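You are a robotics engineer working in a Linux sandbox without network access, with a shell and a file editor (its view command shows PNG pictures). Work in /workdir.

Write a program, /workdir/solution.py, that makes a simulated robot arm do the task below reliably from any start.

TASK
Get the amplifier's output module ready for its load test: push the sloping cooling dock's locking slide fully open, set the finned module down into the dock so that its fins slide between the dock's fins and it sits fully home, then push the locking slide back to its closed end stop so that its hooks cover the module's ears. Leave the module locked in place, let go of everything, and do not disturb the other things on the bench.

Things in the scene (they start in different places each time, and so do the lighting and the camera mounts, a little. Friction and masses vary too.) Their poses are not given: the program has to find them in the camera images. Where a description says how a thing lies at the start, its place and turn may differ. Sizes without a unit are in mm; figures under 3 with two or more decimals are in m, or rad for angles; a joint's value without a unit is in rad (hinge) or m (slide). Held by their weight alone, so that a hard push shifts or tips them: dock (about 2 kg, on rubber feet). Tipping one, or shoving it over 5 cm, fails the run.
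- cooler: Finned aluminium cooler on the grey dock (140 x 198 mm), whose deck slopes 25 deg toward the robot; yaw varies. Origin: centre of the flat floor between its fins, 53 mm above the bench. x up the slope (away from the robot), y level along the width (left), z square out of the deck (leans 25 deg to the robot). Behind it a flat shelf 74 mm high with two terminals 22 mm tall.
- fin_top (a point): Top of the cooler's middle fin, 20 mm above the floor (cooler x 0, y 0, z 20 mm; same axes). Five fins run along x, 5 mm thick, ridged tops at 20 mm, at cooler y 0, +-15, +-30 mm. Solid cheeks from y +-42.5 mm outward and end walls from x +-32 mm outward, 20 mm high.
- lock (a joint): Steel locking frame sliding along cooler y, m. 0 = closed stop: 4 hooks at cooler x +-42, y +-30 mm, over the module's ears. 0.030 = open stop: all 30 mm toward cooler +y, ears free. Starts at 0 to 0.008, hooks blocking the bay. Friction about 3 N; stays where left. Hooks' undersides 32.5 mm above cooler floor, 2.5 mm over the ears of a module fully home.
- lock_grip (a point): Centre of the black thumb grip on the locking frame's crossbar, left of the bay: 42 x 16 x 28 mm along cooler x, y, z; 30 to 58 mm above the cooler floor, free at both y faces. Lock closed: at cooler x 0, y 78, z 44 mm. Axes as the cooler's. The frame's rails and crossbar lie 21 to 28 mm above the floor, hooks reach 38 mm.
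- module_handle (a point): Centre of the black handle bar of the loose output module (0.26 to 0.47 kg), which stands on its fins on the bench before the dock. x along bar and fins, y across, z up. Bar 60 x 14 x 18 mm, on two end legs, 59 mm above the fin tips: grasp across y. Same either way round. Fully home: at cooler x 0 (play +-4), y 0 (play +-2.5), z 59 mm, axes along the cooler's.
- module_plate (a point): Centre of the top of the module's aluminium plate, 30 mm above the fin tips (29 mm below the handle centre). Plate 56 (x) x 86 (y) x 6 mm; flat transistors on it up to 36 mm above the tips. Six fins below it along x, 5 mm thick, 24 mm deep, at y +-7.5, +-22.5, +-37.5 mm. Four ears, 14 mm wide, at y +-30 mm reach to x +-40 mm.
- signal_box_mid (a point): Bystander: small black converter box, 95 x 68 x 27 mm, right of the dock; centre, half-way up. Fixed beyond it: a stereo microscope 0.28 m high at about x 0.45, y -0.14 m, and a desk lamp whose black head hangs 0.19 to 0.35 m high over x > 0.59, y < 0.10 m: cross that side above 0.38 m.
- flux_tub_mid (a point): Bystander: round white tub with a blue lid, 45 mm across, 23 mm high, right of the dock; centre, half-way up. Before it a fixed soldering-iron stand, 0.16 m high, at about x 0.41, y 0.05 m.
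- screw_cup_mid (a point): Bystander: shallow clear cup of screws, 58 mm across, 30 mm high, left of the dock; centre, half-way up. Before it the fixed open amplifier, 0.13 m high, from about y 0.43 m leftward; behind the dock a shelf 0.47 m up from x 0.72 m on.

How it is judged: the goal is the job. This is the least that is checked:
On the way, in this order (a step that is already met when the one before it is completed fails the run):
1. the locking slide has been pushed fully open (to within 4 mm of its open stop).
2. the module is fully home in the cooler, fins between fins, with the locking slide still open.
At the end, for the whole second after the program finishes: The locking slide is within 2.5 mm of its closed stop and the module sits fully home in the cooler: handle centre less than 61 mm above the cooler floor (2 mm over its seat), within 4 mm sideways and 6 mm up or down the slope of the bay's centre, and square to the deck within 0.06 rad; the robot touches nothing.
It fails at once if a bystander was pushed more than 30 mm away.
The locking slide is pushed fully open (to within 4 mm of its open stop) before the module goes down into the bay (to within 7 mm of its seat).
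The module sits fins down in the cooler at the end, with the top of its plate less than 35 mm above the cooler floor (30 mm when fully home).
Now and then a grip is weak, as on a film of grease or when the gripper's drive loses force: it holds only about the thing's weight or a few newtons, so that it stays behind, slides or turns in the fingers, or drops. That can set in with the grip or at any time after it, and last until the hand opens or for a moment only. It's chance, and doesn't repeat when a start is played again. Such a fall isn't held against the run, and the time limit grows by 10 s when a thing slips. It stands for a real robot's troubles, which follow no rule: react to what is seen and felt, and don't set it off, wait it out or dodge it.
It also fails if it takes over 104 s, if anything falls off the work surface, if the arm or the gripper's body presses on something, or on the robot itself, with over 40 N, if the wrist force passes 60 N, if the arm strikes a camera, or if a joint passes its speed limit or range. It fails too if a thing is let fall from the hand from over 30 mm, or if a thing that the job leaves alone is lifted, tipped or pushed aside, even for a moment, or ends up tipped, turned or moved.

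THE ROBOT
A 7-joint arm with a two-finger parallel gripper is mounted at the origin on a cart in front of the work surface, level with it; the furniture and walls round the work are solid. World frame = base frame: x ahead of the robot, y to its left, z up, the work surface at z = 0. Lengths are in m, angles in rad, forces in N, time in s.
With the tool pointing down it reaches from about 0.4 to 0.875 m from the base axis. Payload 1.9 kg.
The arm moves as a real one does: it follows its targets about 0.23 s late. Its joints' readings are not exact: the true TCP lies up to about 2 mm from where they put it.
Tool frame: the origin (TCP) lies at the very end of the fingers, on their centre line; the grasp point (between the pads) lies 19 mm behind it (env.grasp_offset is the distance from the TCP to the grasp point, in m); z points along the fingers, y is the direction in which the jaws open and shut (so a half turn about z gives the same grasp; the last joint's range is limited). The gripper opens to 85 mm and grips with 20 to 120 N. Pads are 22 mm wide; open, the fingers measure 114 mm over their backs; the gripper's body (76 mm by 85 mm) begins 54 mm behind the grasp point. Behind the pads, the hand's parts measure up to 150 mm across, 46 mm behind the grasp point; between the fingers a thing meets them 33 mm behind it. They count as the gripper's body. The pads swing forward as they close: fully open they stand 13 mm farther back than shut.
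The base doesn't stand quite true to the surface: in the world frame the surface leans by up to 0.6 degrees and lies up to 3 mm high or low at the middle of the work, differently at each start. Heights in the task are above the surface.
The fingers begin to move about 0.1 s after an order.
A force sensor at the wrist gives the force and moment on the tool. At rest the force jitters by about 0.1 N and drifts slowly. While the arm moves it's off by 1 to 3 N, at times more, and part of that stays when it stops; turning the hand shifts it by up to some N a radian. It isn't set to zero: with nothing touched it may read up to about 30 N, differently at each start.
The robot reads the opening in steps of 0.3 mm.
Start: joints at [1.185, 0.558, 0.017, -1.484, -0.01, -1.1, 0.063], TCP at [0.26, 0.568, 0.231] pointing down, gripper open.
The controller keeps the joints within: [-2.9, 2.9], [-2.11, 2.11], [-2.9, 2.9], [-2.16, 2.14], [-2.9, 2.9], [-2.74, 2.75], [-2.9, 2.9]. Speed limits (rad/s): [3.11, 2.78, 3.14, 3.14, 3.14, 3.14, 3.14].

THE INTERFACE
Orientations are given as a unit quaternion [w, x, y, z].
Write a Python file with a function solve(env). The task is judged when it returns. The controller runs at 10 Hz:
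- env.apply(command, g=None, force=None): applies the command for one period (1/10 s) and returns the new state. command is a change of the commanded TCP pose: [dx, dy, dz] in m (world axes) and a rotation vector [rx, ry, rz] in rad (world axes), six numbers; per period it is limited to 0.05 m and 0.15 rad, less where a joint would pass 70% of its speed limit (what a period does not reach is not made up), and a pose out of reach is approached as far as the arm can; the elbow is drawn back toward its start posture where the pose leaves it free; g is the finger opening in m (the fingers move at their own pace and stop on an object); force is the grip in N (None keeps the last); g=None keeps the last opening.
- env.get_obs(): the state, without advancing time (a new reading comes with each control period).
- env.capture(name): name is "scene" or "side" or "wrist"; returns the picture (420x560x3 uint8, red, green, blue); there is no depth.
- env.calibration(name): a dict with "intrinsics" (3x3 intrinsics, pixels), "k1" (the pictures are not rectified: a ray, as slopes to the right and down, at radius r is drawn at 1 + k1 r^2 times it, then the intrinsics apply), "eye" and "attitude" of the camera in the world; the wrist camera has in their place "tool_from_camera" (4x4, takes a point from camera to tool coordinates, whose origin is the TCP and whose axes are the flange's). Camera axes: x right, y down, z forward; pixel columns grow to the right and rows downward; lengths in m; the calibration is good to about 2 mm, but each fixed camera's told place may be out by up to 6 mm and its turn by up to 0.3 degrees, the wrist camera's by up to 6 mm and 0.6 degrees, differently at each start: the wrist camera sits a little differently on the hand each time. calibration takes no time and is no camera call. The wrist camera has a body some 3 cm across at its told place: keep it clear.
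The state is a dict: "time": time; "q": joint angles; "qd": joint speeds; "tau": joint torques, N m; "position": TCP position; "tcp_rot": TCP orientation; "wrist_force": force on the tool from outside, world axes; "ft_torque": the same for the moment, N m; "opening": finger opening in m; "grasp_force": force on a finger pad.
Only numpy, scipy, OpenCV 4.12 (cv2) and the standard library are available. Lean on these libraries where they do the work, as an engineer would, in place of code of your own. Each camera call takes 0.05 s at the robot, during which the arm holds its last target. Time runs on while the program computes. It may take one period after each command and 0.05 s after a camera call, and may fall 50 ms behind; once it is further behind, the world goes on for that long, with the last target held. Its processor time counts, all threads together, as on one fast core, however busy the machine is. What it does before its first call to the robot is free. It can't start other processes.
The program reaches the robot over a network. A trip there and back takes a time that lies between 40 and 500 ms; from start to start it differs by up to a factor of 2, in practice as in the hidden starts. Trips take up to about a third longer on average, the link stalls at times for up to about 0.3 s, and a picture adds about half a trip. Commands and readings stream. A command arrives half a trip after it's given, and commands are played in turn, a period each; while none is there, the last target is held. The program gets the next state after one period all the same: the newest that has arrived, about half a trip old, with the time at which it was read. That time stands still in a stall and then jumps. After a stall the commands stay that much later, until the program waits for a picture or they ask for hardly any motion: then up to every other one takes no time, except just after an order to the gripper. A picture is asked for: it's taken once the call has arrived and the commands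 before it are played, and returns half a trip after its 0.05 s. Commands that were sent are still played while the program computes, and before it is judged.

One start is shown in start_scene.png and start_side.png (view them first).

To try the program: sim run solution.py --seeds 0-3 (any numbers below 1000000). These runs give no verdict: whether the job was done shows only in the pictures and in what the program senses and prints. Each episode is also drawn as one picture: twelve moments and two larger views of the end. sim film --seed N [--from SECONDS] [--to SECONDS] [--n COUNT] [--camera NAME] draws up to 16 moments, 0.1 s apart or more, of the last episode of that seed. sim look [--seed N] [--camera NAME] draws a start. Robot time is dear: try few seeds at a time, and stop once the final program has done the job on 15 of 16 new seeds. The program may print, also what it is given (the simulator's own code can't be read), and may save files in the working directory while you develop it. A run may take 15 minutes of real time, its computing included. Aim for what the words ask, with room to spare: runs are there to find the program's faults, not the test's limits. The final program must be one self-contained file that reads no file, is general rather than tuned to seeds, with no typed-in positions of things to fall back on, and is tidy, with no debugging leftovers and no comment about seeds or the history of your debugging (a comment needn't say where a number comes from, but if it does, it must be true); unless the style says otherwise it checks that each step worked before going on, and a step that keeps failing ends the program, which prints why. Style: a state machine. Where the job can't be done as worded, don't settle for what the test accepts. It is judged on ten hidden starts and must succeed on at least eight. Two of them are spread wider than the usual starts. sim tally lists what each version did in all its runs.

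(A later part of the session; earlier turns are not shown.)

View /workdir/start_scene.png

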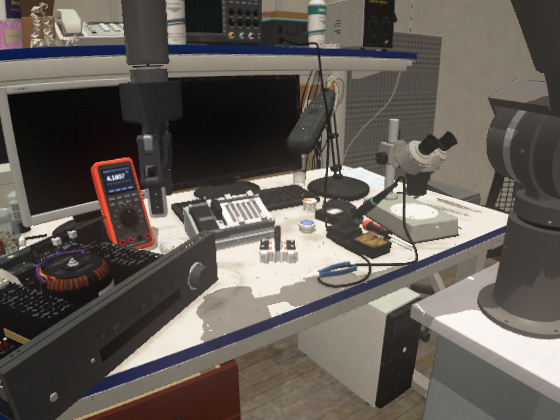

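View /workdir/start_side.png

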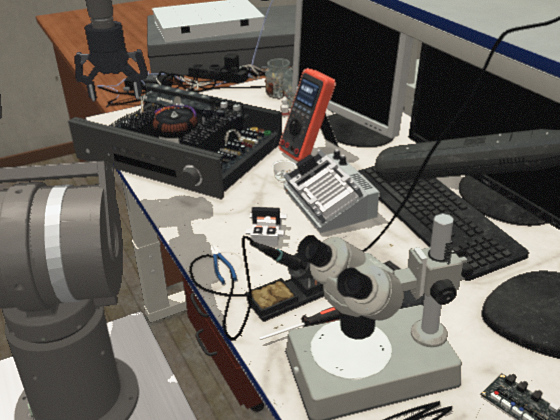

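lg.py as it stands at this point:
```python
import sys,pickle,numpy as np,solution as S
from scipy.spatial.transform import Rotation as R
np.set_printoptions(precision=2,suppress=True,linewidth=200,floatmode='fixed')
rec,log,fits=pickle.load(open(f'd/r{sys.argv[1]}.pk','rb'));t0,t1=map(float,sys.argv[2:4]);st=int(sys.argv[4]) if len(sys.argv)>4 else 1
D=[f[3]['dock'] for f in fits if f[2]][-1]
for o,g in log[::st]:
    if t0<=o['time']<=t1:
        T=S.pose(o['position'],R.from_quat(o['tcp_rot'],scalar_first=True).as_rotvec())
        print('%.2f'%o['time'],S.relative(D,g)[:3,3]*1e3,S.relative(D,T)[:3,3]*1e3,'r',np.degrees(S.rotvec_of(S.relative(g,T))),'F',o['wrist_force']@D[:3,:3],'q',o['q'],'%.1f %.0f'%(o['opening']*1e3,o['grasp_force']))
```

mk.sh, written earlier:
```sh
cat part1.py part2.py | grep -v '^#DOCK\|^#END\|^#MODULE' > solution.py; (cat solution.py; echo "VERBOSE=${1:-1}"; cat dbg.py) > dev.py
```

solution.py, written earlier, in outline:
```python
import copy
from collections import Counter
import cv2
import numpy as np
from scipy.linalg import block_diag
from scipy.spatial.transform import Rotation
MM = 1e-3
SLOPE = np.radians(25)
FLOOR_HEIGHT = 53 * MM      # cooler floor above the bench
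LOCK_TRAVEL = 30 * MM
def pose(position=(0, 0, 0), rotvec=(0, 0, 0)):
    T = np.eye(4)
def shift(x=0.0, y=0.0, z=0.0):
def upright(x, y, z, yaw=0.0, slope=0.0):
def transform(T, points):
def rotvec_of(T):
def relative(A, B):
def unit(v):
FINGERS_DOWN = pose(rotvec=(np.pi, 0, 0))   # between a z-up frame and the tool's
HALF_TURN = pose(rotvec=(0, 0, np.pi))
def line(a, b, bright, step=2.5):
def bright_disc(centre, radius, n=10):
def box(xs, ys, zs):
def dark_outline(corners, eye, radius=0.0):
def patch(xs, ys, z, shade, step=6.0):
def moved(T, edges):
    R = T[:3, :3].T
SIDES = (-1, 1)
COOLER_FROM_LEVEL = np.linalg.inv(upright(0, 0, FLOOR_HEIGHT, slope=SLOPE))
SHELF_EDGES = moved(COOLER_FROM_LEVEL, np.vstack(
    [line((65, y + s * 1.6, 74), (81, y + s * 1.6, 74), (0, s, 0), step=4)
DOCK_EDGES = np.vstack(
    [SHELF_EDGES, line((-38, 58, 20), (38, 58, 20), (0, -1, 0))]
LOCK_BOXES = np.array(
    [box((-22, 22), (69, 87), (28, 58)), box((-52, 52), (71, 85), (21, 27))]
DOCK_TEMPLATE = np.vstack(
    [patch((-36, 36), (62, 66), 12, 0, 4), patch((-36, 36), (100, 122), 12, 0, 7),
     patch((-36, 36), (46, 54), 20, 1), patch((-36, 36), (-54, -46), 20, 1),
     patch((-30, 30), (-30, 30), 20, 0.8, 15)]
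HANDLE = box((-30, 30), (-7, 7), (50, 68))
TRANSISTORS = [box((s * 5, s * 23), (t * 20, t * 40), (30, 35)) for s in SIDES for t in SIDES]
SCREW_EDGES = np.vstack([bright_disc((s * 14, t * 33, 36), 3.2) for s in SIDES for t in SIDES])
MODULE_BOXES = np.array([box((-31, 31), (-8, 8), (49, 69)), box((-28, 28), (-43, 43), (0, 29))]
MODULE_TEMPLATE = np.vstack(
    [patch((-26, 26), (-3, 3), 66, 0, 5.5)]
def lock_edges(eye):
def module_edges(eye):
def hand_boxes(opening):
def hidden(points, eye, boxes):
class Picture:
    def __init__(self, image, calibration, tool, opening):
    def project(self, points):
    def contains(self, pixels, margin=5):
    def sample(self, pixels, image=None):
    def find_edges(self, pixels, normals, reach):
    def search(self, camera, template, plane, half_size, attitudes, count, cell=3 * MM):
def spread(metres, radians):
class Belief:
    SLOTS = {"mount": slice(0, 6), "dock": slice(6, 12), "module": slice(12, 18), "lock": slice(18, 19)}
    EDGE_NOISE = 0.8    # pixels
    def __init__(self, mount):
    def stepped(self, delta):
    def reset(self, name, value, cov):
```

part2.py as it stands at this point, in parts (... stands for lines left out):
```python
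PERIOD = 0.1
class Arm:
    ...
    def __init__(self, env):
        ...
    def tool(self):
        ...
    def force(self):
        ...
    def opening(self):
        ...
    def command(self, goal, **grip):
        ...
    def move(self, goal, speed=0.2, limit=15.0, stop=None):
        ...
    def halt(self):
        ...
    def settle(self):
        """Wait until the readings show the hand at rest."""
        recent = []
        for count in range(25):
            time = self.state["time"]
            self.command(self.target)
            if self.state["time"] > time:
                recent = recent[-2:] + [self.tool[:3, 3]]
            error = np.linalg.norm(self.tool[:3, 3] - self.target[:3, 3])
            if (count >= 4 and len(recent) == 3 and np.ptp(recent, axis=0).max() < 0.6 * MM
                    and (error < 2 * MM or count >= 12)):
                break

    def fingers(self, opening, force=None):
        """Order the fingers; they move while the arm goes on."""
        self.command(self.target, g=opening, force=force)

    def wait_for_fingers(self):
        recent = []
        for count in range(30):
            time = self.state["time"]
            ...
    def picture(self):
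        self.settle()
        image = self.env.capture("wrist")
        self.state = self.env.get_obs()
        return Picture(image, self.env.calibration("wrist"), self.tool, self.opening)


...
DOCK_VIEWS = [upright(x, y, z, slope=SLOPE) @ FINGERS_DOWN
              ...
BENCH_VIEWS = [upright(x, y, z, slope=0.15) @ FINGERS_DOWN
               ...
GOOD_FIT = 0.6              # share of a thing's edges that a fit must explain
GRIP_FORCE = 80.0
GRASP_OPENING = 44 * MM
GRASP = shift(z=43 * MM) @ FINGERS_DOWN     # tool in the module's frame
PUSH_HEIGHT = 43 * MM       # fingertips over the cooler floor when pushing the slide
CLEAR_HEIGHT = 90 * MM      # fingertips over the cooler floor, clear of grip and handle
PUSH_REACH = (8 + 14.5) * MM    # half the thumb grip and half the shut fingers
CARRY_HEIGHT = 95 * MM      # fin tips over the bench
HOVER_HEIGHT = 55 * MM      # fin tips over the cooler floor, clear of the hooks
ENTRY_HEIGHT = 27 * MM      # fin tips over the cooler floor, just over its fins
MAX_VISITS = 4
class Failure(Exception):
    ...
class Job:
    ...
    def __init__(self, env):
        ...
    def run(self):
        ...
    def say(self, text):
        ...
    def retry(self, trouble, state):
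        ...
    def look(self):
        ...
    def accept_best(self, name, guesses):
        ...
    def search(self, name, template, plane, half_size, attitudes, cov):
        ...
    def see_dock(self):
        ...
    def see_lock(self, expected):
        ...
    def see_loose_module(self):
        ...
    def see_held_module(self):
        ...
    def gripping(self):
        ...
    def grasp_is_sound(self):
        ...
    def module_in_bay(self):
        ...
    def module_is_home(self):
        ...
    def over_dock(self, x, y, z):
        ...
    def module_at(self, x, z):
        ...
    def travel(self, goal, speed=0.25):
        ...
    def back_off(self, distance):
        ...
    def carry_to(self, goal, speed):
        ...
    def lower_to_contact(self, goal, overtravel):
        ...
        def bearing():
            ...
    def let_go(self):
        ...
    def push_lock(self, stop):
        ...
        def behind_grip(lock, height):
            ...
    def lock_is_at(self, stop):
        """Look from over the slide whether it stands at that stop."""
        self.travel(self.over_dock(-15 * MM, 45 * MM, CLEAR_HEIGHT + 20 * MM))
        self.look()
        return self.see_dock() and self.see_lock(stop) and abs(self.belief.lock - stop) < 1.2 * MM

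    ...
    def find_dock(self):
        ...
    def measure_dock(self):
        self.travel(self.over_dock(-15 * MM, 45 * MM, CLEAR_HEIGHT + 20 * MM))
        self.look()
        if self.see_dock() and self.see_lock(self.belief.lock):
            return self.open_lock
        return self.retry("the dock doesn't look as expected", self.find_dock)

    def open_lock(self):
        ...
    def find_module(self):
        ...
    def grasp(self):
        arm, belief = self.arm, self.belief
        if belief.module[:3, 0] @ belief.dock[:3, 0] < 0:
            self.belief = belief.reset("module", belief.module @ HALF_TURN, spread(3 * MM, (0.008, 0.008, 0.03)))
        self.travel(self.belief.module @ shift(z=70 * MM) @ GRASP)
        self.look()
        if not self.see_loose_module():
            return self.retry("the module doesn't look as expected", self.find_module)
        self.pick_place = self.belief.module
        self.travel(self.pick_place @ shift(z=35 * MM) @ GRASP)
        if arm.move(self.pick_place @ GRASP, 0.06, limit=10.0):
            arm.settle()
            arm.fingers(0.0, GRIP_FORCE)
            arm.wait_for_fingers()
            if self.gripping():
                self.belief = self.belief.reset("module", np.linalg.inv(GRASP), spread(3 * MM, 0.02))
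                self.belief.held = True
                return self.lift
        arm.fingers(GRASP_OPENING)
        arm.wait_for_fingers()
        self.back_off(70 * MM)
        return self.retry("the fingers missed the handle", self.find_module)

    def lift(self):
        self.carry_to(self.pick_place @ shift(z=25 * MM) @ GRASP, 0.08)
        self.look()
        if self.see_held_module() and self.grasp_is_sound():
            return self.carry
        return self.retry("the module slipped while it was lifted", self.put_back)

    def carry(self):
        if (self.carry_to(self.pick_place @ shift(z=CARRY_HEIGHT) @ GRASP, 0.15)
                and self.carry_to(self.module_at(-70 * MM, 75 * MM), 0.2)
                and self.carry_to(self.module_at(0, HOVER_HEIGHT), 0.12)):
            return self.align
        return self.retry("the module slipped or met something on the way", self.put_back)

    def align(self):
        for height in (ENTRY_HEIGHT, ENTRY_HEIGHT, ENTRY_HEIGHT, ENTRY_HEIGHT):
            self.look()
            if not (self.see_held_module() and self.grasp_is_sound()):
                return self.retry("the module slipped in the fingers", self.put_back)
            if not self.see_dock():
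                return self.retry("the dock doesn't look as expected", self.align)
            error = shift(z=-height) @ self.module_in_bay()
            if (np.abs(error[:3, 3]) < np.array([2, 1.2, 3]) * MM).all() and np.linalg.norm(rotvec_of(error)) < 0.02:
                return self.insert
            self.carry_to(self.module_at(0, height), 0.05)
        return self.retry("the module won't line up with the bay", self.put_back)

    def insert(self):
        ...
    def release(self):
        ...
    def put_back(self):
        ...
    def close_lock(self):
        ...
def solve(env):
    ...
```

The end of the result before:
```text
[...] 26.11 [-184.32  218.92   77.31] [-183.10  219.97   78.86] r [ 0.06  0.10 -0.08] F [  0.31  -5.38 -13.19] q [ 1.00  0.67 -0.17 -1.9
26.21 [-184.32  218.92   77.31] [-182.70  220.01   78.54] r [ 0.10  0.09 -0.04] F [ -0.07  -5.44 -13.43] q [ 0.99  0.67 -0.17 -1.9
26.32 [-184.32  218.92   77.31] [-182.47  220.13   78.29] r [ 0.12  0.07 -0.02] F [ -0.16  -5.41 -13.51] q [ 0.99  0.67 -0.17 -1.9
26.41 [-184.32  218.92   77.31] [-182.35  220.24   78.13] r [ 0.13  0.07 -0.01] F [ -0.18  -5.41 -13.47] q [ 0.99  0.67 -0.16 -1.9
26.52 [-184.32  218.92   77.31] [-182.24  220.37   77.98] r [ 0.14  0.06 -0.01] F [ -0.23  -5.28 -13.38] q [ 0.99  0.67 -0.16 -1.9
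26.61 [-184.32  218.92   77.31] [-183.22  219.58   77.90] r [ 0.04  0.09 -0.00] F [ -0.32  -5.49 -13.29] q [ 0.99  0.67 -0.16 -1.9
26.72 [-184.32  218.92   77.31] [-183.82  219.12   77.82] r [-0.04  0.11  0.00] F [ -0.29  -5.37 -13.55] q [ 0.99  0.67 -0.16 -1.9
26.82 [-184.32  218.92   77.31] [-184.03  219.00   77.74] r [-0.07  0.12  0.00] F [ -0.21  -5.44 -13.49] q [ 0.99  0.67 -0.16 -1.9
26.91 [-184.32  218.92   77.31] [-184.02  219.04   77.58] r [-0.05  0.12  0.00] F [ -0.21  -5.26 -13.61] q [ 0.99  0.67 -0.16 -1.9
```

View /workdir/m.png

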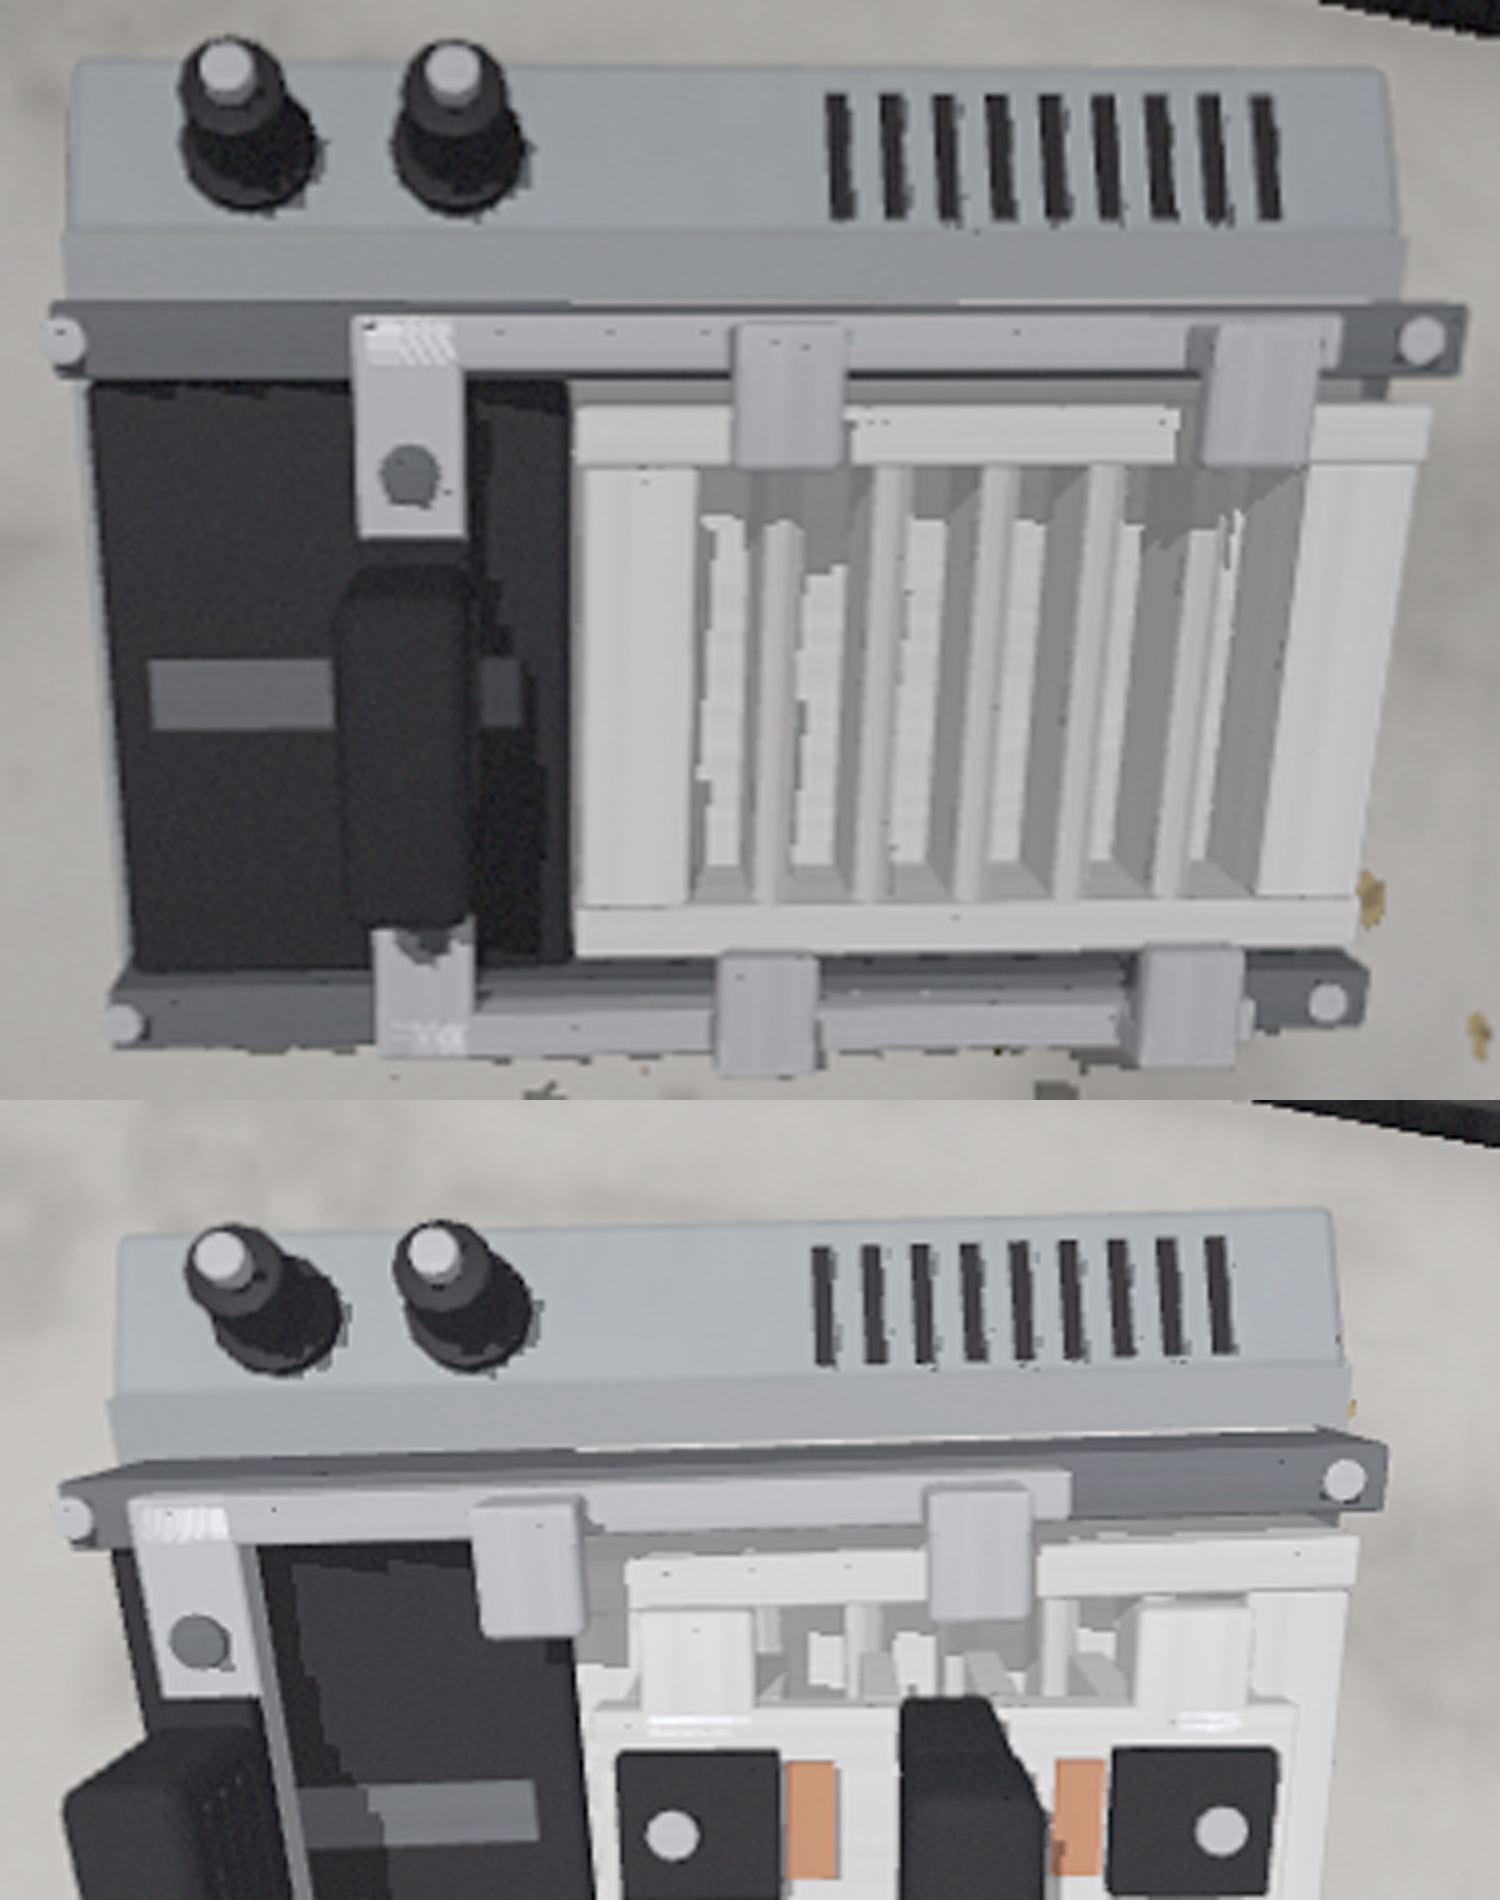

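```bash
cd /workdir; cat > ed.py <<'E'
def rep(f,*pairs):
    s=open(f).read()
    for a,b in zip(pairs[::2],pairs[1::2]):
        assert s.count(a)==1,(s.count(a),a)
        s=s.replace(a,b)
    open(f,'w').write(s)
E
python3 - <<'E'
from ed import rep
rep('part2.py',
'''                    and (error < 2 * MM or count >= 12)):
                break
''','''                    and (error < 2 * MM or count >= 12)):
                break

    def resync(self):
        """Take the hand's pose as the target: near a joint's limits commands get cut short."""
        self.target = self.tool

    def off_target(self):
        error = relative(self.target, self.tool)
        return np.linalg.norm(error[:3, 3]) > 3 * MM or np.linalg.norm(rotvec_of(error)) > 0.012
''',
'''        self.state = self.env.get_obs()
        return Picture''','''        self.state = self.env.get_obs()
        if self.off_target():
            self.resync()
        return Picture''',
'''        if arm.move(self.pick_place @ GRASP, 0.06, limit=10.0):
            arm.settle()
            arm.fingers(0.0, GRIP_FORCE)
            arm.wait_for_fingers()
''','''        if arm.move(self.pick_place @ GRASP, 0.06, limit=10.0):
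            arm.fingers(24 * MM, 20.0)
            arm.settle()
            for opening in np.arange(22, 9, -2) * MM:
                arm.fingers(opening)
            arm.fingers(0.0, GRIP_FORCE)
            arm.wait_for_fingers()
''',
'''        self.carry_to(self.pick_place @ shift(z=25 * MM) @ GRASP, 0.08)
''','''        self.arm.move(self.pick_place @ shift(z=20 * MM) @ GRASP, 0.08, limit=40.0)
''',
'''    def carry(self):
''','''    def carry(self):
        porch = self.belief.dock @ COOLER_FROM_LEVEL @ shift(-85 * MM, 0, CARRY_HEIGHT + 10 * MM) @ GRASP
''',
'self.carry_to(self.module_at(-70 * MM, 75 * MM), 0.2)','self.carry_to(porch, 0.2)',
'self.carry_to(self.module_at(0, HOVER_HEIGHT), 0.12)','self.carry_to(self.module_at(0, HOVER_HEIGHT), 0.08)',
'''            self.carry_to(self.module_at(0, height), 0.05)''','''            if attempt > 0:
                self.arm.resync()
            self.carry_to(self.module_at(0, ENTRY_HEIGHT), 0.05)''',
'for height in (ENTRY_HEIGHT, ENTRY_HEIGHT, ENTRY_HEIGHT, ENTRY_HEIGHT):','for attempt in range(5):',
'shift(z=-height) @','shift(z=-ENTRY_HEIGHT) @',
'''stop: 4 hooks''' if 0 else '''        self.travel(self.over_dock(-15 * MM, 45 * MM, CLEAR_HEIGHT + 20 * MM))
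        self.look()
        return''','''        self.travel(self.over_dock(0, 45 * MM, CLEAR_HEIGHT + 10 * MM))
        self.look()
        return''',
'self.over_dock(-15 * MM, 45 * MM, CLEAR_HEIGHT + 20 * MM)','self.over_dock(0, 45 * MM, CLEAR_HEIGHT + 10 * MM)')
E
sh mk.sh; sim run dev.py --seeds 0-2
```

```text
seed 0: ran (56.33 s, 0.38 s of it while the program computed)
  peaks (forces smoothed over 0.04 s; joint_speed as a share of its limit): {'wrist_N': 20.45, 'joint_speed': 0.34}
  printed:
      0.0 s  find_dock
          #0 dock [0.49, 0.87] [568.36 167.98  53.23] yaw 7.9
      3.1 s  measure_dock
          #1 dock [0.88] [571.05 165.1   56.15] yaw 7.9
          #1 lock [1.0] 1.98
      5.6 s  open_lock
          #2 dock [0.65, 0.79, 0.52, 0.5] [570.68 165.07  56.2 ] yaw 8.4
          #2 lock [1.0] 22.46
          #3 dock [0.86] [570.54 164.98  56.19] yaw 8.3
          #3 lock [0.0, 1.0] 30.40
          #4 dock [0.83, 0.92] [570.44 165.96  56.65] yaw 8.1
          #4 lock [1.0] 29.99
     15.2 s  find_module
          #5 module [0.92] [344.03 355.41   2.49] [ -0.07  -0.18 124.69]
     18.3 s  grasp
          #6 module [0.98] [343.37 356.83   3.15] [  0.12  -0.21 -55.62]
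     25.4 s  lift
          #7 module [0.89] [ 0.27 -0.07 -0.62] [ 0.16 -0.34  0.05]
     27.4 s  carry
     31.0 s  align
          #8 module [0.9] [ 0.5  -0.04 -0.76] [ 0.21 -1.01  0.08] bay [ 0.93  0.28 55.58] [ 0.06 -0.76  0.04]
          #8 dock [0.86] [570.63 167.66  56.19] yaw 8.1 bay [ 0.65  0.69 55.25] [-0.35 -0.86 -0.09]
          #9 module [0.91] [ 0.23 -0.03 -0.75] [ 0.23 -0.59  0.06] bay [ 0.69  1.19 27.39] [ 0.15  0.31 -0.03]
          #9 dock [0.84, 0.86] [570.45 167.75  56.47] yaw 8.1 bay [ 0.7   1.35 27.01] [-0.5   0.15  0.01]
          #10 module [0.9] [ 0.36 -0.03 -0.75] [ 0.19 -0.8   0.07] bay [-0.11 -0.43 27.31] [-0.03 -0.16 -0.  ]
          #10 dock [0.87] [570.19 167.49  56.42] yaw 8.0 bay [ 0.18 -0.18 27.24] [-0.11 -0.16  0.03]
     36.6 s  insert
     41.8 s  release
          #11 dock [0.88] [570.59 167.34  56.57] yaw 8.1 bay [-0.83 -2.07 -0.9 ] [-0.2   0.   -0.06]
          #11 module [0.96] [568.51 166.3   54.49] [  1.67 -25.     7.93] bay [-3.1  -0.72 -0.99] [ 0.71 -0.36 -0.01]
     44.6 s  close_lock
          #12 dock [0.88] [570.37 166.4   55.59] yaw 8.1 bay [-2.18  0.11 -0.22] [ 0.72 -0.32  0.  ]
          #12 lock [1.0] 7.78
          #13 dock [0.83, 0.84, 0.58, 0.49] [570.87 166.33  55.35] yaw 8.3 bay [-2.56  0.25  0.25] [ 0.71 -0.16 -0.15]
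          #13 lock [0.0, 1.0] -0.00
          #14 dock [0.84, 0.81, 0.53, 0.47] [570.76 167.    56.22] yaw 8.2 bay [-2.92 -0.44 -0.59] [ 0.81 -0.37 -0.08]
          #14 lock [1.0] -0.00
          #14 module [0.86] [567.35 165.73  53.63] [  2.16 -24.84   7.7 ] bay [-4.32 -0.74 -0.89] [ 1.32 -0.28 -0.47]
     54.9 s  done: the module is home and locked
    tag 258187
seed 1: ran (54.28 s, 0.28 s of it while the program computed)
  peaks (forces smoothed over 0.04 s; joint_speed as a share of its limit): {'wrist_N': 21.49, 'joint_speed': 0.34}
  printed:
      0.0 s  find_dock
          #0 dock [0.89] [595.88 260.09  52.32] yaw 7.0
      3.2 s  measure_dock
          #1 dock [0.92] [595.49 258.49  51.78] yaw 7.3
          #1 lock [1.0] 4.28
      5.4 s  open_lock
          #2 dock [0.76, 0.79, 0.49, 0.53] [595.82 257.75  52.2 ] yaw 7.7
          #2 lock [1.0] 27.29
          #3 dock [0.88] [595.91 257.69  52.3 ] yaw 7.8
          #3 lock [0.0, 1.0] 30.54
          #4 dock [0.89] [595.76 258.22  52.35] yaw 7.7
          #4 lock [1.0] 30.42
     14.2 s  find_module
          #5 module [0.96] [466.45 251.33   0.17] [ 0.38  0.28 93.71]
     17.4 s  grasp
          #6 module [0.99] [467.18 246.38   1.04] [ 0.55  0.03 93.65]
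     25.9 s  lift
          #7 module [0.89] [-0.49  0.1  -2.01] [ 0.04 -0.58  0.17]
     27.3 s  carry
     31.1 s  align
          #8 module [0.9] [-0.4   0.11 -2.01] [ 0.12 -0.86  0.2 ] bay [ 0.8   0.25 55.72] [ 0.1  -0.38  0.04]
          #8 dock [0.91] [597.22 254.69  54.22] yaw 7.5 bay [ 0.57 -0.16 54.46] [ 0.19 -0.52  0.17]
          #9 module [0.88] [-0.43  0.15 -2.07] [ 0.17 -0.87  0.21] bay [ 1.02  0.53 27.61] [ 0.07 -0.11  0.01]
          #9 dock [0.87] [597.39 254.53  54.32] yaw 7.6 bay [ 0.79  0.69 27.57] [ 0.02 -0.21 -0.05]
     35.3 s  insert
     39.6 s  release
          #10 dock [0.92] [597.24 254.41  54.28] yaw 7.6 bay [ 1.29 -0.19 -1.42] [-0.04 -0.14 -0.07]
          #10 module [0.98] [595.15 254.75  52.7 ] [  1.41 -24.79   7.48] bay [-2.82  0.63 -0.48] [ 0.8  -0.34  0.05]
     42.4 s  close_lock
          #11 dock [0.83, 0.86] [597.53 253.46  52.81] yaw 7.6 bay [-1.98  1.58  0.98] [ 0.82 -0.5  -0.  ]
          #11 lock [1.0] 9.14
          #12 dock [0.87] [597.51 253.63  52.97] yaw 7.7 bay [-2.04  1.41  0.82] [ 0.84 -0.52 -0.02]
          #12 lock [0.0, 1.0] -0.06
          #13 dock [0.85, 0.85, 0.49, 0.47] [597.27 254.48  53.7 ] yaw 7.6 bay [-2.25  0.51  0.07] [ 0.87 -0.56  0.04]
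          #13 lock [1.0] -0.16
          #13 module [0.91] [593.94 254.44  51.59] [  1.67 -24.35   7.02] bay [-3.9   0.42 -0.56] [ 1.08 -0.12 -0.48]
     52.8 s  done: the module is home and locked
    tag 238779
seed 2: ran (56.45 s, 0.38 s of it while the program computed)
  peaks (forces smoothed over 0.04 s; joint_speed as a share of its limit): {'wrist_N': 18.23, 'joint_speed': 0.29}
  printed:
      0.0 s  find_dock
          #0 dock [0.94] [612.68 283.61  51.84] yaw -1.8
      3.2 s  measure_dock
          #1 dock [0.82, 0.84, 0.55, 0.54] [611.52 284.41  51.77] yaw -1.4
          #1 lock [1.0] 7.17
      5.6 s  open_lock
          #2 dock [0.87] [610.86 284.13  51.48] yaw -1.2
          #2 lock [1.0] 22.69
          #3 dock [0.91] [610.78 283.66  51.43] yaw -1.2
          #3 lock [0.0, 1.0] 30.65
          #4 dock [0.95] [610.81 284.62  52.12] yaw -1.4
          #4 lock [1.0] 30.33
     15.4 s  find_module
          #5 module [0.93] [418.14 284.22  -0.68] [  0.11  -0.22 118.32]
     18.0 s  grasp
          #6 module [0.96] [419.12 286.76  -0.61] [ -0.09  -0.02 -61.72]
     25.6 s  lift
          #7 module [0.89] [ 0.69 -0.04 -0.21] [ 0.05 -0.66  0.  ]
     27.4 s  carry
     30.6 s  align
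          #8 module [0.93] [ 0.38 -0.01 -0.2 ] [ 0.05 -0.36 -0.03] bay [ 0.54  0.65 55.75] [ 0.06  0.17 -0.06]
          #8 dock [0.92] [611.41 285.32  53.5 ] yaw -1.3 bay [-0.05  0.45 55.12] [ 0.02  0.05 -0.06]
          #9 module [0.93] [ 0.62 -0.01 -0.23] [ 0.04 -0.72 -0.06] bay [ 1.44  0.84 27.72] [ 0.07 -0.54 -0.04]
          #9 dock [0.9] [611.45 285.32  53.9 ] yaw -1.3 bay [ 1.15  0.88 27.38] [-0.   -0.67 -0.05]
     35.9 s  insert
     41.2 s  release
          #10 dock [0.93] [611.43 284.97  53.99] yaw -1.3 bay [1.83 1.33 0.37] [ 0.09 -0.3  -0.04]
          #10 module [0.98] [609.63 286.39  52.39] [ -0.17 -25.29  -1.64] bay [-2.98  1.39 -0.79] [ 0.7  -0.33 -0.4 ]
     43.9 s  close_lock
          #11 dock [0.91] [611.14 284.26  52.87] yaw -1.2 bay [-1.64  2.    0.26] [ 0.66 -0.34 -0.42]
          #11 lock [1.0] 8.41
          #12 dock [0.9] [611.24 284.44  52.67] yaw -1.1 bay [-1.64  1.81  0.48] [ 0.67 -0.28 -0.47]
          #12 lock [0.0, 1.0] -0.04
          #13 dock [0.81, 0.89] [611.07 284.75  52.48] yaw -1.3 bay [-1.37  1.58  0.61] [ 1.74 -0.17 -0.33]
          #13 lock [1.0] -0.60
          #13 module [0.9] [607.44 285.48  51.13] [  0.79 -25.02  -1.32] bay [-3.89  0.64  0.32] [ 2.72  0.04 -0.31]
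     55.0 s  stopped: the slide is closed, but the module is not home
    tag 263630
seed 0 drawn, picture: /workdir/pics/film_8_0.png
seed 1 drawn, picture: /workdir/pics/film_8_1.png
seed 2 drawn, picture: /workdir/pics/film_8_2.png
3 run
```

```bash
cd /workdir; python3 lg.py 258187 23.5 26 | awk '{print}' | sed 's/ r \[[^]]*\]//; s/ q \[[^]]*\]//'; python3 lg.py 258187 38.5 44 | sed 's/ r \[[^]]*\]//; s/ q \[[^]]*\]//'
```

View /workdir/pics/film_8_2.png

```text
23.51 [-184.26  219.07   77.35] [-183.48  219.33   79.10] F [  1.32  -4.94 -10.52] 29.4 0
23.62 [-184.26  219.07   77.35] [-183.46  219.32   78.56] F [  1.41  -5.39 -10.44] 23.9 0
23.71 [-184.26  219.07   77.35] [-183.57  219.33   78.31] F [  1.26  -5.45 -10.26] 23.9 0
23.81 [-184.26  219.07   77.35] [-183.73  219.29   78.09] F [  1.38  -5.40 -10.42] 23.9 0
23.91 [-184.26  219.07   77.35] [-183.89  219.21   77.89] F [  1.42  -5.49 -10.45] 23.9 0
24.01 [-184.26  219.07   77.35] [-184.05  219.11   77.70] F [  1.20  -5.37 -10.39] 23.9 0
24.12 [-184.26  219.07   77.35] [-184.22  219.02   77.51] F [  1.42  -5.27 -10.54] 22.8 0
24.22 [-184.26  219.07   77.35] [-184.38  218.93   77.34] F [  1.56  -5.35 -10.50] 20.9 0
24.30 [-184.26  219.07   77.35] [-184.51  218.86   77.20] F [  1.48  -5.49 -10.63] 20.1 0
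24.42 [-184.26  219.07   77.35] [-184.40  218.93   76.96] F [  4.03  -4.14 -10.37] 16.8 0
24.52 [-184.26  219.07   77.35] [-184.19  219.09   76.95] F [  2.87  -4.42 -11.31] 14.8 0
24.62 [-184.26  219.07   77.35] [-184.18  219.10   77.44] F [  2.30  -3.98 -13.18] 13.8 20
24.71 [-184.26  219.07   77.35] [-184.53  218.85   77.80] F [ -0.04  -4.95 -13.35] 12.9 57
24.81 [-184.26  219.07   77.35] [-184.33  218.96   77.98] F [ -0.28  -4.97 -13.33] 12.7 79
24.91 [-184.26  219.07   77.35] [-183.92  219.19   77.98] F [ -0.18  -4.89 -13.38] 12.7 79
25.01 [-184.26  219.07   77.35] [-183.81  219.24   78.04] F [ -0.27  -5.11 -13.34] 12.7 79
25.12 [-184.26  219.07   77.35] [-183.82  219.22   78.11] F [ -0.27  -5.21 -13.45] 12.7 79
25.22 [-184.26  219.07   77.35] [-183.83  219.20   78.14] F [ -0.47  -5.42 -13.31] 12.7 79
25.32 [-184.26  219.07   77.35] [-183.60  219.35   78.06] F [ -0.17  -5.20 -13.44] 12.7 79
25.42 [-184.26  219.07   77.35] [-183.66  219.31   78.09] F [ -0.09  -5.14 -13.47] 12.7 79
25.51 [-182.97  219.02   80.20] [-183.71  219.27   78.12] F [ -0.09  -5.27 -13.41] 12.7 79
25.62 [-180.13  218.91   86.46] [-183.77  219.23   78.15] F [ -0.08  -5.27 -13.53] 12.7 79
25.70 [-177.29  218.80   92.72] [-183.55  219.36   78.10] F [ -0.22  -5.33 -13.32] 12.7 79
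25.81 [-176.00  218.75   95.56] [-182.63  219.61   78.84] F [ -0.39  -5.28 -13.57] 12.7 79
25.91 [-176.00  218.75   95.56] [-181.66  219.28   81.84] F [ -0.10  -5.19 -13.74] 12.7 79
38.53 [ 0.02  0.77 66.91] [-0.17 -0.01 71.38] F [  2.76   0.75 -11.78] 12.7 79
38.62 [ 0.01  0.75 64.90] [-0.31  0.06 71.04] F [  2.51   0.67 -12.06] 12.7 79
38.73 [-0.01  0.73 62.68] [-0.68  0.08 70.33] F [  2.74   0.99 -11.95] 12.7 79
38.83 [-0.03  0.71 60.33] [-1.28  0.06 69.28] F [  2.61   0.99 -11.96] 12.7 79
38.92 [-0.05  0.69 57.93] [-1.53 -0.05 67.92] F [  2.67   1.21 -11.95] 12.7 79
39.02 [-0.07  0.67 55.58] [-0.77 -0.98 66.07] F [  2.76   0.77 -11.92] 12.7 79
39.13 [-0.09  0.65 53.36] [-0.65 -0.47 63.37] F [  2.38   1.39 -11.83] 12.7 79
39.23 [-0.11  0.63 51.35] [-0.58 -0.31 60.84] F [  2.20   1.35 -11.84] 12.7 79
39.33 [-0.13  0.61 49.64] [-0.50 -0.44 58.61] F [  2.37   1.13 -11.92] 12.7 79
39.42 [-0.14  0.60 48.31] [-0.46 -0.49 56.26] F [  2.53   0.77 -11.71] 12.7 79
39.53 [-0.14  0.59 47.45] [-0.44 -0.44 53.88] F [  2.50   1.10 -11.90] 12.7 79
39.62 [-0.15  0.59 47.15] [-0.44 -0.40 52.08] F [  2.98   1.25 -11.84] 12.7 79
39.73 [-0.15  0.59 47.15] [-0.46 -0.36 50.40] F [  2.81   0.96 -11.79] 12.7 79
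39.83 [-0.15  0.59 46.75] [-0.47 -0.33 49.11] F [  2.55   0.93 -11.88] 12.7 79
39.93 [-0.16  0.59 46.35] [-0.47 -0.30 48.22] F [  2.75   1.09 -11.72] 12.7 79
40.02 [-0.16  0.59 45.95] [-0.44 -0.28 47.88] F [  2.61   1.03 -11.91] 12.7 79
40.13 [-0.17  0.59 45.55] [-0.35 -0.24 47.57] F [  2.51   1.10 -11.93] 12.7 79
40.23 [-0.17  0.59 45.15] [-0.34 -0.21 47.21] F [  2.55   0.99 -11.87] 12.7 79
40.33 [-0.18  0.59 44.75] [-0.39 -0.22 46.79] F [  2.57   0.99 -12.04] 12.7 79
40.42 [-0.18  0.59 44.35] [-0.42 -0.23 46.40] F [  2.53   1.12 -11.75] 12.7 79
40.52 [-0.19  0.59 43.95] [-0.44 -0.24 45.98] F [  2.62   1.08 -11.71] 12.7 79
40.63 [-0.19  0.59 43.55] [-0.44 -0.25 45.55] F [  2.62   1.17 -11.72] 12.7 79
40.73 [-0.20  0.59 43.15] [-0.45 -0.25 45.15] F [  2.60   1.08 -11.56] 12.7 79
40.83 [-0.20  0.59 42.75] [-0.45 -0.25 44.78] F [  2.50   1.26 -11.79] 12.7 79
40.92 [-0.21  0.59 42.35] [-0.46 -0.25 44.38] F [  2.36   1.25 -11.64] 12.7 79
41.02 [-0.21  0.59 41.95] [-0.46 -0.25 43.98] F [  2.46   1.27 -11.64] 12.7 79
41.13 [-0.22  0.59 41.55] [-0.53 -0.32 43.59] F [ 1.96  0.63 -7.79] 12.7 80
41.23 [-0.22  0.59 41.15] [-0.59 -0.49 43.34] F [ 1.32  0.03 -3.68] 12.7 80
41.33 [-0.59 -0.49 43.34] [-0.69 -0.66 43.08] F [ 0.53 -0.78  1.72] 12.7 81
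41.43 [-0.59 -0.49 43.34] [-0.81 -0.88 42.82] F [-0.48 -1.22  7.14] 12.7 82
41.52 [-0.59 -0.49 43.34] [-0.93 -0.99 42.66] F [-1.12 -1.68 11.33] 12.7 83
41.62 [-0.59 -0.49 43.34] [-0.96 -0.98 42.66] F [-0.72 -1.83 10.79] 12.7 83
41.72 [-0.59 -0.49 43.34] [-0.99 -0.97 42.66] F [-0.34 -1.98 10.39] 12.7 83
41.83 [-0.59 -0.49 43.34] [-1.02 -0.95 42.65] F [-0.14 -2.19 10.27] 12.7 83
41.92 [-0.59 -0.49 43.34] [-1.05 -0.94 42.65] F [ 0.19 -2.35 10.13] 12.7 83
42.03 [-0.59 -0.49 43.34] [-1.09 -0.92 42.65] F [ 0.42 -2.45  9.97] 12.7 83
42.12 [-0.59 -0.49 43.34] [-1.09 -0.87 42.63] F [ 2.23 -1.19  5.56] 13.2 53
42.23 [-0.59 -0.49 43.34] [-0.25 -0.53 42.58] F [ 4.32  0.94 -8.93] 27.0 0
42.33 [-0.59 -0.49 43.34] [-0.12 -0.46 42.59] F [ 3.96  0.83 -8.82] 42.1 0
42.42 [-0.59 -0.49 43.34] [-0.16 -0.44 42.59] F [ 3.87  0.95 -8.84] 44.0 0
42.52 [-0.59 -0.49 43.34] [ 0.03 -1.59 42.81] F [ 3.88  0.43 -8.73] 44.0 0
42.62 [-0.59 -0.49 43.34] [-0.08 -1.86 43.07] F [ 3.95  0.67 -8.70] 44.0 0
42.73 [-0.59 -0.49 43.34] [-0.58 -1.50 43.21] F [ 4.06  0.88 -8.81] 44.0 0
42.83 [-0.55 -0.48 46.39] [-0.81 -1.27 43.29] F [ 4.24  0.96 -8.97] 44.0 0
42.93 [-0.44 -0.46 54.24] [-0.98 -1.23 43.36] F [ 4.03  0.99 -8.85] 44.0 0
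43.03 [-0.30 -0.44 64.99] [-1.18 -1.27 43.42] F [ 4.16  1.00 -8.71] 44.0 0
43.13 [-0.15 -0.42 76.69] [-1.88 -1.44 43.94] F [ 3.89  0.84 -9.23] 44.0 0
43.23 [-0.00 -0.40 87.43] [-1.49 -1.35 47.35] F [ 3.87  0.81 -8.88] 44.0 0
43.33 [ 0.10 -0.38 95.29] [ 0.64 -0.82 55.28] F [ 4.19  0.78 -8.91] 44.0 0
43.42 [ 0.14 -0.37 98.34] [ 3.28  0.00 65.90] F [ 3.97  0.63 -8.90] 44.0 0
43.53 [ 0.14 -0.37 98.34] [ 4.34  0.59 77.89] F [ 3.87  0.86 -8.54] 44.0 0
43.63 [ 0.14 -0.37 98.34] [ 2.66  0.14 87.31] F [ 4.09  0.58 -8.57] 44.0 0
43.73 [ 0.14 -0.37 98.34] [ 1.96 -0.15 93.35] F [ 3.80  1.14 -8.53] 44.0 0
43.83 [ 0.14 -0.37 98.34] [ 1.22 -0.39 96.64] F [ 4.12  0.85 -8.80] 44.0 0
43.88 [ 0.14 -0.37 98.34] [ 0.79 -0.54 97.31] F [ 4.08  0.64 -8.92] 44.0 0
```

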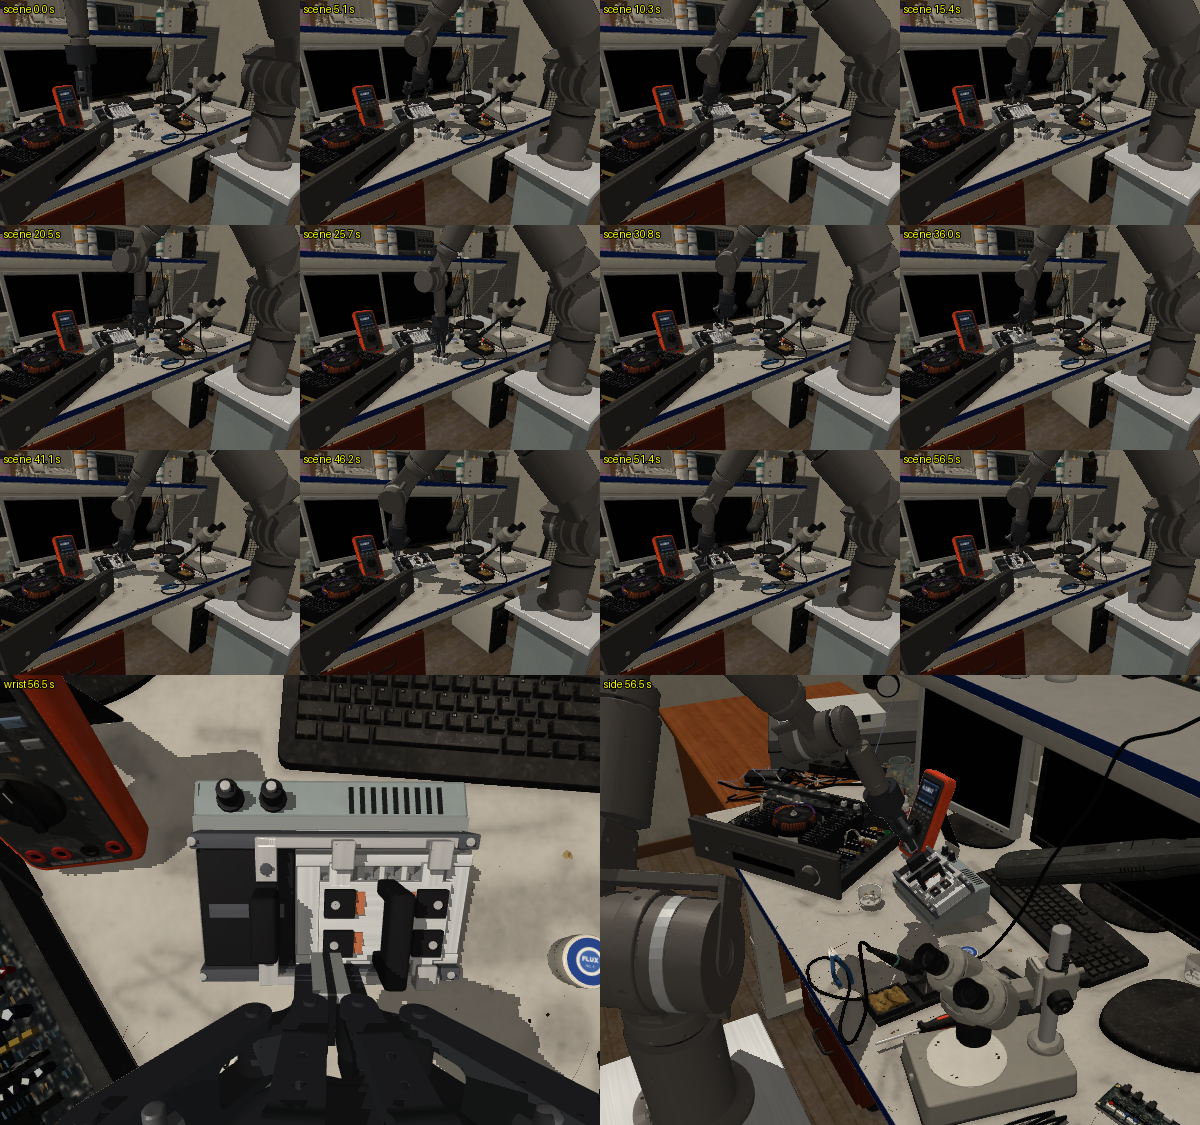

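```bash
cd /workdir; cat > cal.py <<'E'
import pickle,glob,numpy as np,solution as S,sys
from solution import line,bright_disc,box,dark_outline,SIDES,moved,COOLER_FROM_LEVEL,transform,unit,pose
np.set_printoptions(precision=2,suppress=True,linewidth=160)
def L(a,b,br,n): return line(a,b,br,step=np.linalg.norm(np.subtract(b,a))/(n+.5))
def dock(p,eye):
    G={}
    G['vent']=moved(COOLER_FROM_LEVEL,np.vstack([L((p['vx0']+2,y+s*p['vw'],p['vz']),(p['vx1']-2,y+s*p['vw'],p['vz']),(0,s,0),4) for y in p['vy']-p['vp']*np.arange(9) for s in SIDES]))
    G['vend']=moved(COOLER_FROM_LEVEL,np.vstack([L((x,y-.5,p['vz']),(x,y+.5,p['vz']),(s,0,0),2) for y in p['vy']-p['vp']*np.arange(9) for s,x in((-1,p['vx0']),(1,p['vx1']))]))
    G['term']=moved(COOLER_FROM_LEVEL,np.vstack([bright_disc((p['tx'],y,p['tz']),p['tr']) for y in (p['ty0'],p['ty1'])]))
    G['screw']=np.vstack([bright_disc((s*p['sx'],y,p['sz']),p['sr']) for s in SIDES for y in (p['sy0'],p['sy1'])])
    G['cx']=np.vstack([L((s*p['cx'],-56,20),(s*p['cx'],56,20),(-s,0,0),28) for s in SIDES])
    G['stripe']=np.vstack([L((s*p['px'],68,p['pz']),(s*p['px'],122,p['pz']),(-s,0,0),14) for s in SIDES])
    G['iny']=np.vstack([L((-28,s*42.5,20),(28,s*42.5,20),(0,s,0),20) for s in SIDES if s*eye[1]<.03])
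    G['inx']=np.vstack([L((-32,y-3,20),(-32,y+3,20),(-1,0,0),3) for y in (-37.5,-22.5,-7.5,7.5,22.5,37.5)])
    return G
DP=dict(vx0=(63,2),vx1=(83,2),vw=(1.6,.5),vz=(74.3,.5),vy=(19,2),vp=(8,.2),tx=(73,2),tz=(96,1),tr=(3.2,.5),ty0=(75,2),ty1=(105,2),sx=(49,2),sz=(21,2),sr=(3,.5),sy0=(-56,2),sy1=(127,2),cx=(40,1),px=(5,1),pz=(0,6))
def outline(c,c0,eye,r,r0):
    e=dark_outline(c0,eye,r0)
    if not len(e): return e
    core=e[:,:3]-r0*1e-3*e[:,6:];k0=c0+np.array([[r0],[-r0]])*1e-3;k=c+np.array([[r],[-r]])*1e-3
    e[:,:3]=k[0]+(core-k0[0])/(k0[1]-k0[0])*(k[1]-k[0])+r*1e-3*e[:,6:];return e
def module(p,eye):
    G={}
    G['screw']=np.vstack([bright_disc((s*p['sx'],t*p['sy'],p['sz']),p['sr']) for s in SIDES for t in SIDES])
    G['handle']=outline(box((-p['hx'],p['hx']),(-p['hy'],p['hy']),(p['hz0'],p['hz1'])),S.HANDLE,eye,p['hr'],3)
    G['tr']=np.vstack([outline(box((s*p['x0'],s*p['x1']),(t*p['y0'],t*p['y1']),(p['z0'],p['z1'])),box((s*5,s*23),(t*20,t*40),(30,35)),eye,0,0) for s in SIDES for t in SIDES])
    return G
MP=dict(sx=(14,1),sy=(33,1),sz=(36,1),sr=(3.2,.5),hx=(30,.1),hy=(7,.1),hz0=(50,.1),hz1=(68,.1),hr=(3,1),x0=(5,1),x1=(23,1),y0=(20,1),y1=(40,1),z0=(30,.5),z1=(35,1))
name=sys.argv[1];fn,P=(dock,DP) if name=='dock' else (module,MP)
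keys=list(P);p0=np.array([P[k][0] for k in keys],float);sg=np.array([P[k][1] for k in keys]);p=p0.copy()
V=[]
for f in glob.glob('d/r*.pk'):
    rec,log,fits=pickle.load(open(f,'rb'))
    for i,n,ok,bd,sh in fits:
        if n==name and ok:
            b=S.Belief(np.eye(4));b.__dict__.update(bd);pic=S.Picture(*rec[i][:4]);T=b.in_camera(name,pic);V.append([b,pic,T,np.linalg.inv(T)[:3,3],T])
for it in range(7):
    A=np.diag(1/sg**2);g=(p0-p)/sg**2;back=[];st={}
    for v in V:
        b,pic,T,eye,T0=v;E=lambda p:np.vstack(list(fn(dict(zip(keys,p)),eye).values()))
        G=fn(dict(zip(keys,p)),eye);lab=np.concatenate([[k]*len(x) for k,x in G.items()]);e=E(p);pts=transform(T,e[:,:3]);at=pic.project(pts);keep=pic.contains(at)
        bl=[(np.linalg.inv(b.mount),S.hand_boxes(pic.opening))]+([(b.in_camera('lock',pic),S.LOCK_BOXES)] if name=='dock' else [])+([(b.in_camera('module',pic),S.MODULE_BOXES)] if b.module is not None else [])
        for fr,bx in bl:
            k=np.linalg.inv(fr);keep&=~S.hidden(transform(k,pts),k[:3,3],bx)
        px=lambda T,P:pic.project(transform(T,P))
        n=unit(px(T,e[:,:3]+1e-4*e[:,3:6])-at)[:,::-1]*(1,-1);n*=np.sign((n*(px(T,e[:,:3]+1e-4*e[:,6:])-at)).sum(1))[:,None]
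        off,fo=pic.find_edges(at,n,3 if it<3 else 2);w=keep*fo/(1+(off/(1.5 if it<3 else .8))**2)**2/.7**2
        for k in G: m=(lab==k)&keep;st.setdefault(k,[]).append(np.c_[off[m],fo[m]])
        Jp=np.array([((px(T,E(p+1e-3*d)[:,:3])-at)*n).sum(1)/1e-3 for d in np.eye(len(p))]).T
        Jx=np.array([((px(T@pose(d[:3],d[3:]),e[:,:3])-at)*n).sum(1)/1e-6 for d in 1e-6*np.eye(6)]).T
        D=S.relative(T0,T);pr=np.diag([1/.003**2]*3+[1/.02**2]*3)
        Hx=np.linalg.inv(Jx.T@(Jx*w[:,None])+pr);C=Jp.T@(Jx*w[:,None]);gx=Jx.T@(w*off)-pr@np.r_[D[:3,3],S.rotvec_of(D)]
        A+=Jp.T@(Jp*w[:,None])-C@Hx@C.T;g+=Jp.T@(w*off)-C@Hx@gx;back.append((Hx,C,gx))
    d=np.linalg.solve(A,g);p+=d
    for v,(Hx,C,gx) in zip(V,back): x=Hx@(gx-C.T@d);v[2]=v[2]@pose(x[:3],x[3:])
print(len(V),{k:(round(float(a),2),round(float(s),2)) for k,a,s in zip(keys,p,np.sqrt(np.diag(np.linalg.inv(A))))})
for k,x in st.items(): x=np.vstack(x);f=x[:,1]>0;print(k,len(x),'found %.2f mean %.2f sd %.2f'%(f.mean(),x[f,0].mean(),x[f,0].std()))
E
python3 cal.py dock & python3 cal.py module > mo.txt; wait; cat mo.txt
```

```text
34 {'vx0': (61.58, 0.12), 'vx1': (81.66, 0.15), 'vw': (1.76, 0.01), 'vz': (74.45, 0.19), 'vy': (18.95, 0.07), 'vp': (7.97, 0.01), 'tx': (71.56, 0.16), 'tz': (96.09, 0.22), 'tr': (3.38, 0.02), 'ty0': (74.89, 0.13), 'ty1': (104.96, 0.17), 'sx': (48.39, 0.06), 'sz': (21.99, 0.2), 'sr': (2.87, 0.02), 'sy0': (-54.81, 0.11), 'sy1': (126.01, 0.19), 'cx': (39.83, 0.05), 'px': (2.58, 0.14), 'pz': (9.73, 0.45)}
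vent 2416 found 1.00 mean -0.00 sd 0.30
vend 1208 found 1.00 mean 0.02 sd 0.26
term 680 found 0.99 mean 0.00 sd 0.20
screw 706 found 0.78 mean 0.00 sd 0.21
cx 748 found 0.91 mean 0.03 sd 0.38
stripe 496 found 0.46 mean 0.12 sd 0.60
iny 446 found 0.82 mean 0.04 sd 0.32
inx 171 found 0.97 mean 0.09 sd 0.32
22 {'sx': (14.12, 0.06), 'sy': (33.18, 0.1), 'sz': (35.46, 0.25), 'sr': (3.01, 0.02), 'hx': (30.07, 0.09), 'hy': (6.9, 0.03), 'hz0': (50.02, 0.1), 'hz1': (67.97, 0.1), 'hr': (3.22, 0.24), 'x0': (4.55, 0.07), 'x1': (23.58, 0.09), 'y0': (20.28, 0.07), 'y1': (40.0, 0.13), 'z0': (30.8, 0.27), 'z1': (33.94, 0.3)}
screw 582 found 1.00 mean 0.01 sd 0.21
handle 687 found 0.90 mean 0.05 sd 0.39
tr 1469 found 1.00 mean 0.04 sd 0.29
```

```bash
cd /workdir; sed -i "/G\['stripe'\]/d" cal.py; python3 cal.py dock
```

```text
34 {'vx0': (61.56, 0.12), 'vx1': (81.63, 0.16), 'vw': (1.76, 0.01), 'vz': (74.48, 0.19), 'vy': (18.93, 0.07), 'vp': (7.97, 0.01), 'tx': (71.53, 0.16), 'tz': (96.15, 0.22), 'tr': (3.38, 0.02), 'ty0': (74.87, 0.13), 'ty1': (104.94, 0.17), 'sx': (48.39, 0.06), 'sz': (22.07, 0.21), 'sr': (2.87, 0.02), 'sy0': (-54.8, 0.11), 'sy1': (125.98, 0.19), 'cx': (39.82, 0.05), 'px': (5.0, 1.0), 'pz': (0.0, 6.0)}
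vent 2416 found 1.00 mean -0.00 sd 0.30
vend 1208 found 1.00 mean 0.02 sd 0.26
term 680 found 1.00 mean 0.00 sd 0.20
screw 706 found 0.78 mean 0.01 sd 0.19
cx 749 found 0.91 mean 0.03 sd 0.38
iny 446 found 0.82 mean 0.04 sd 0.34
inx 171 found 0.98 mean 0.07 sd 0.37
```

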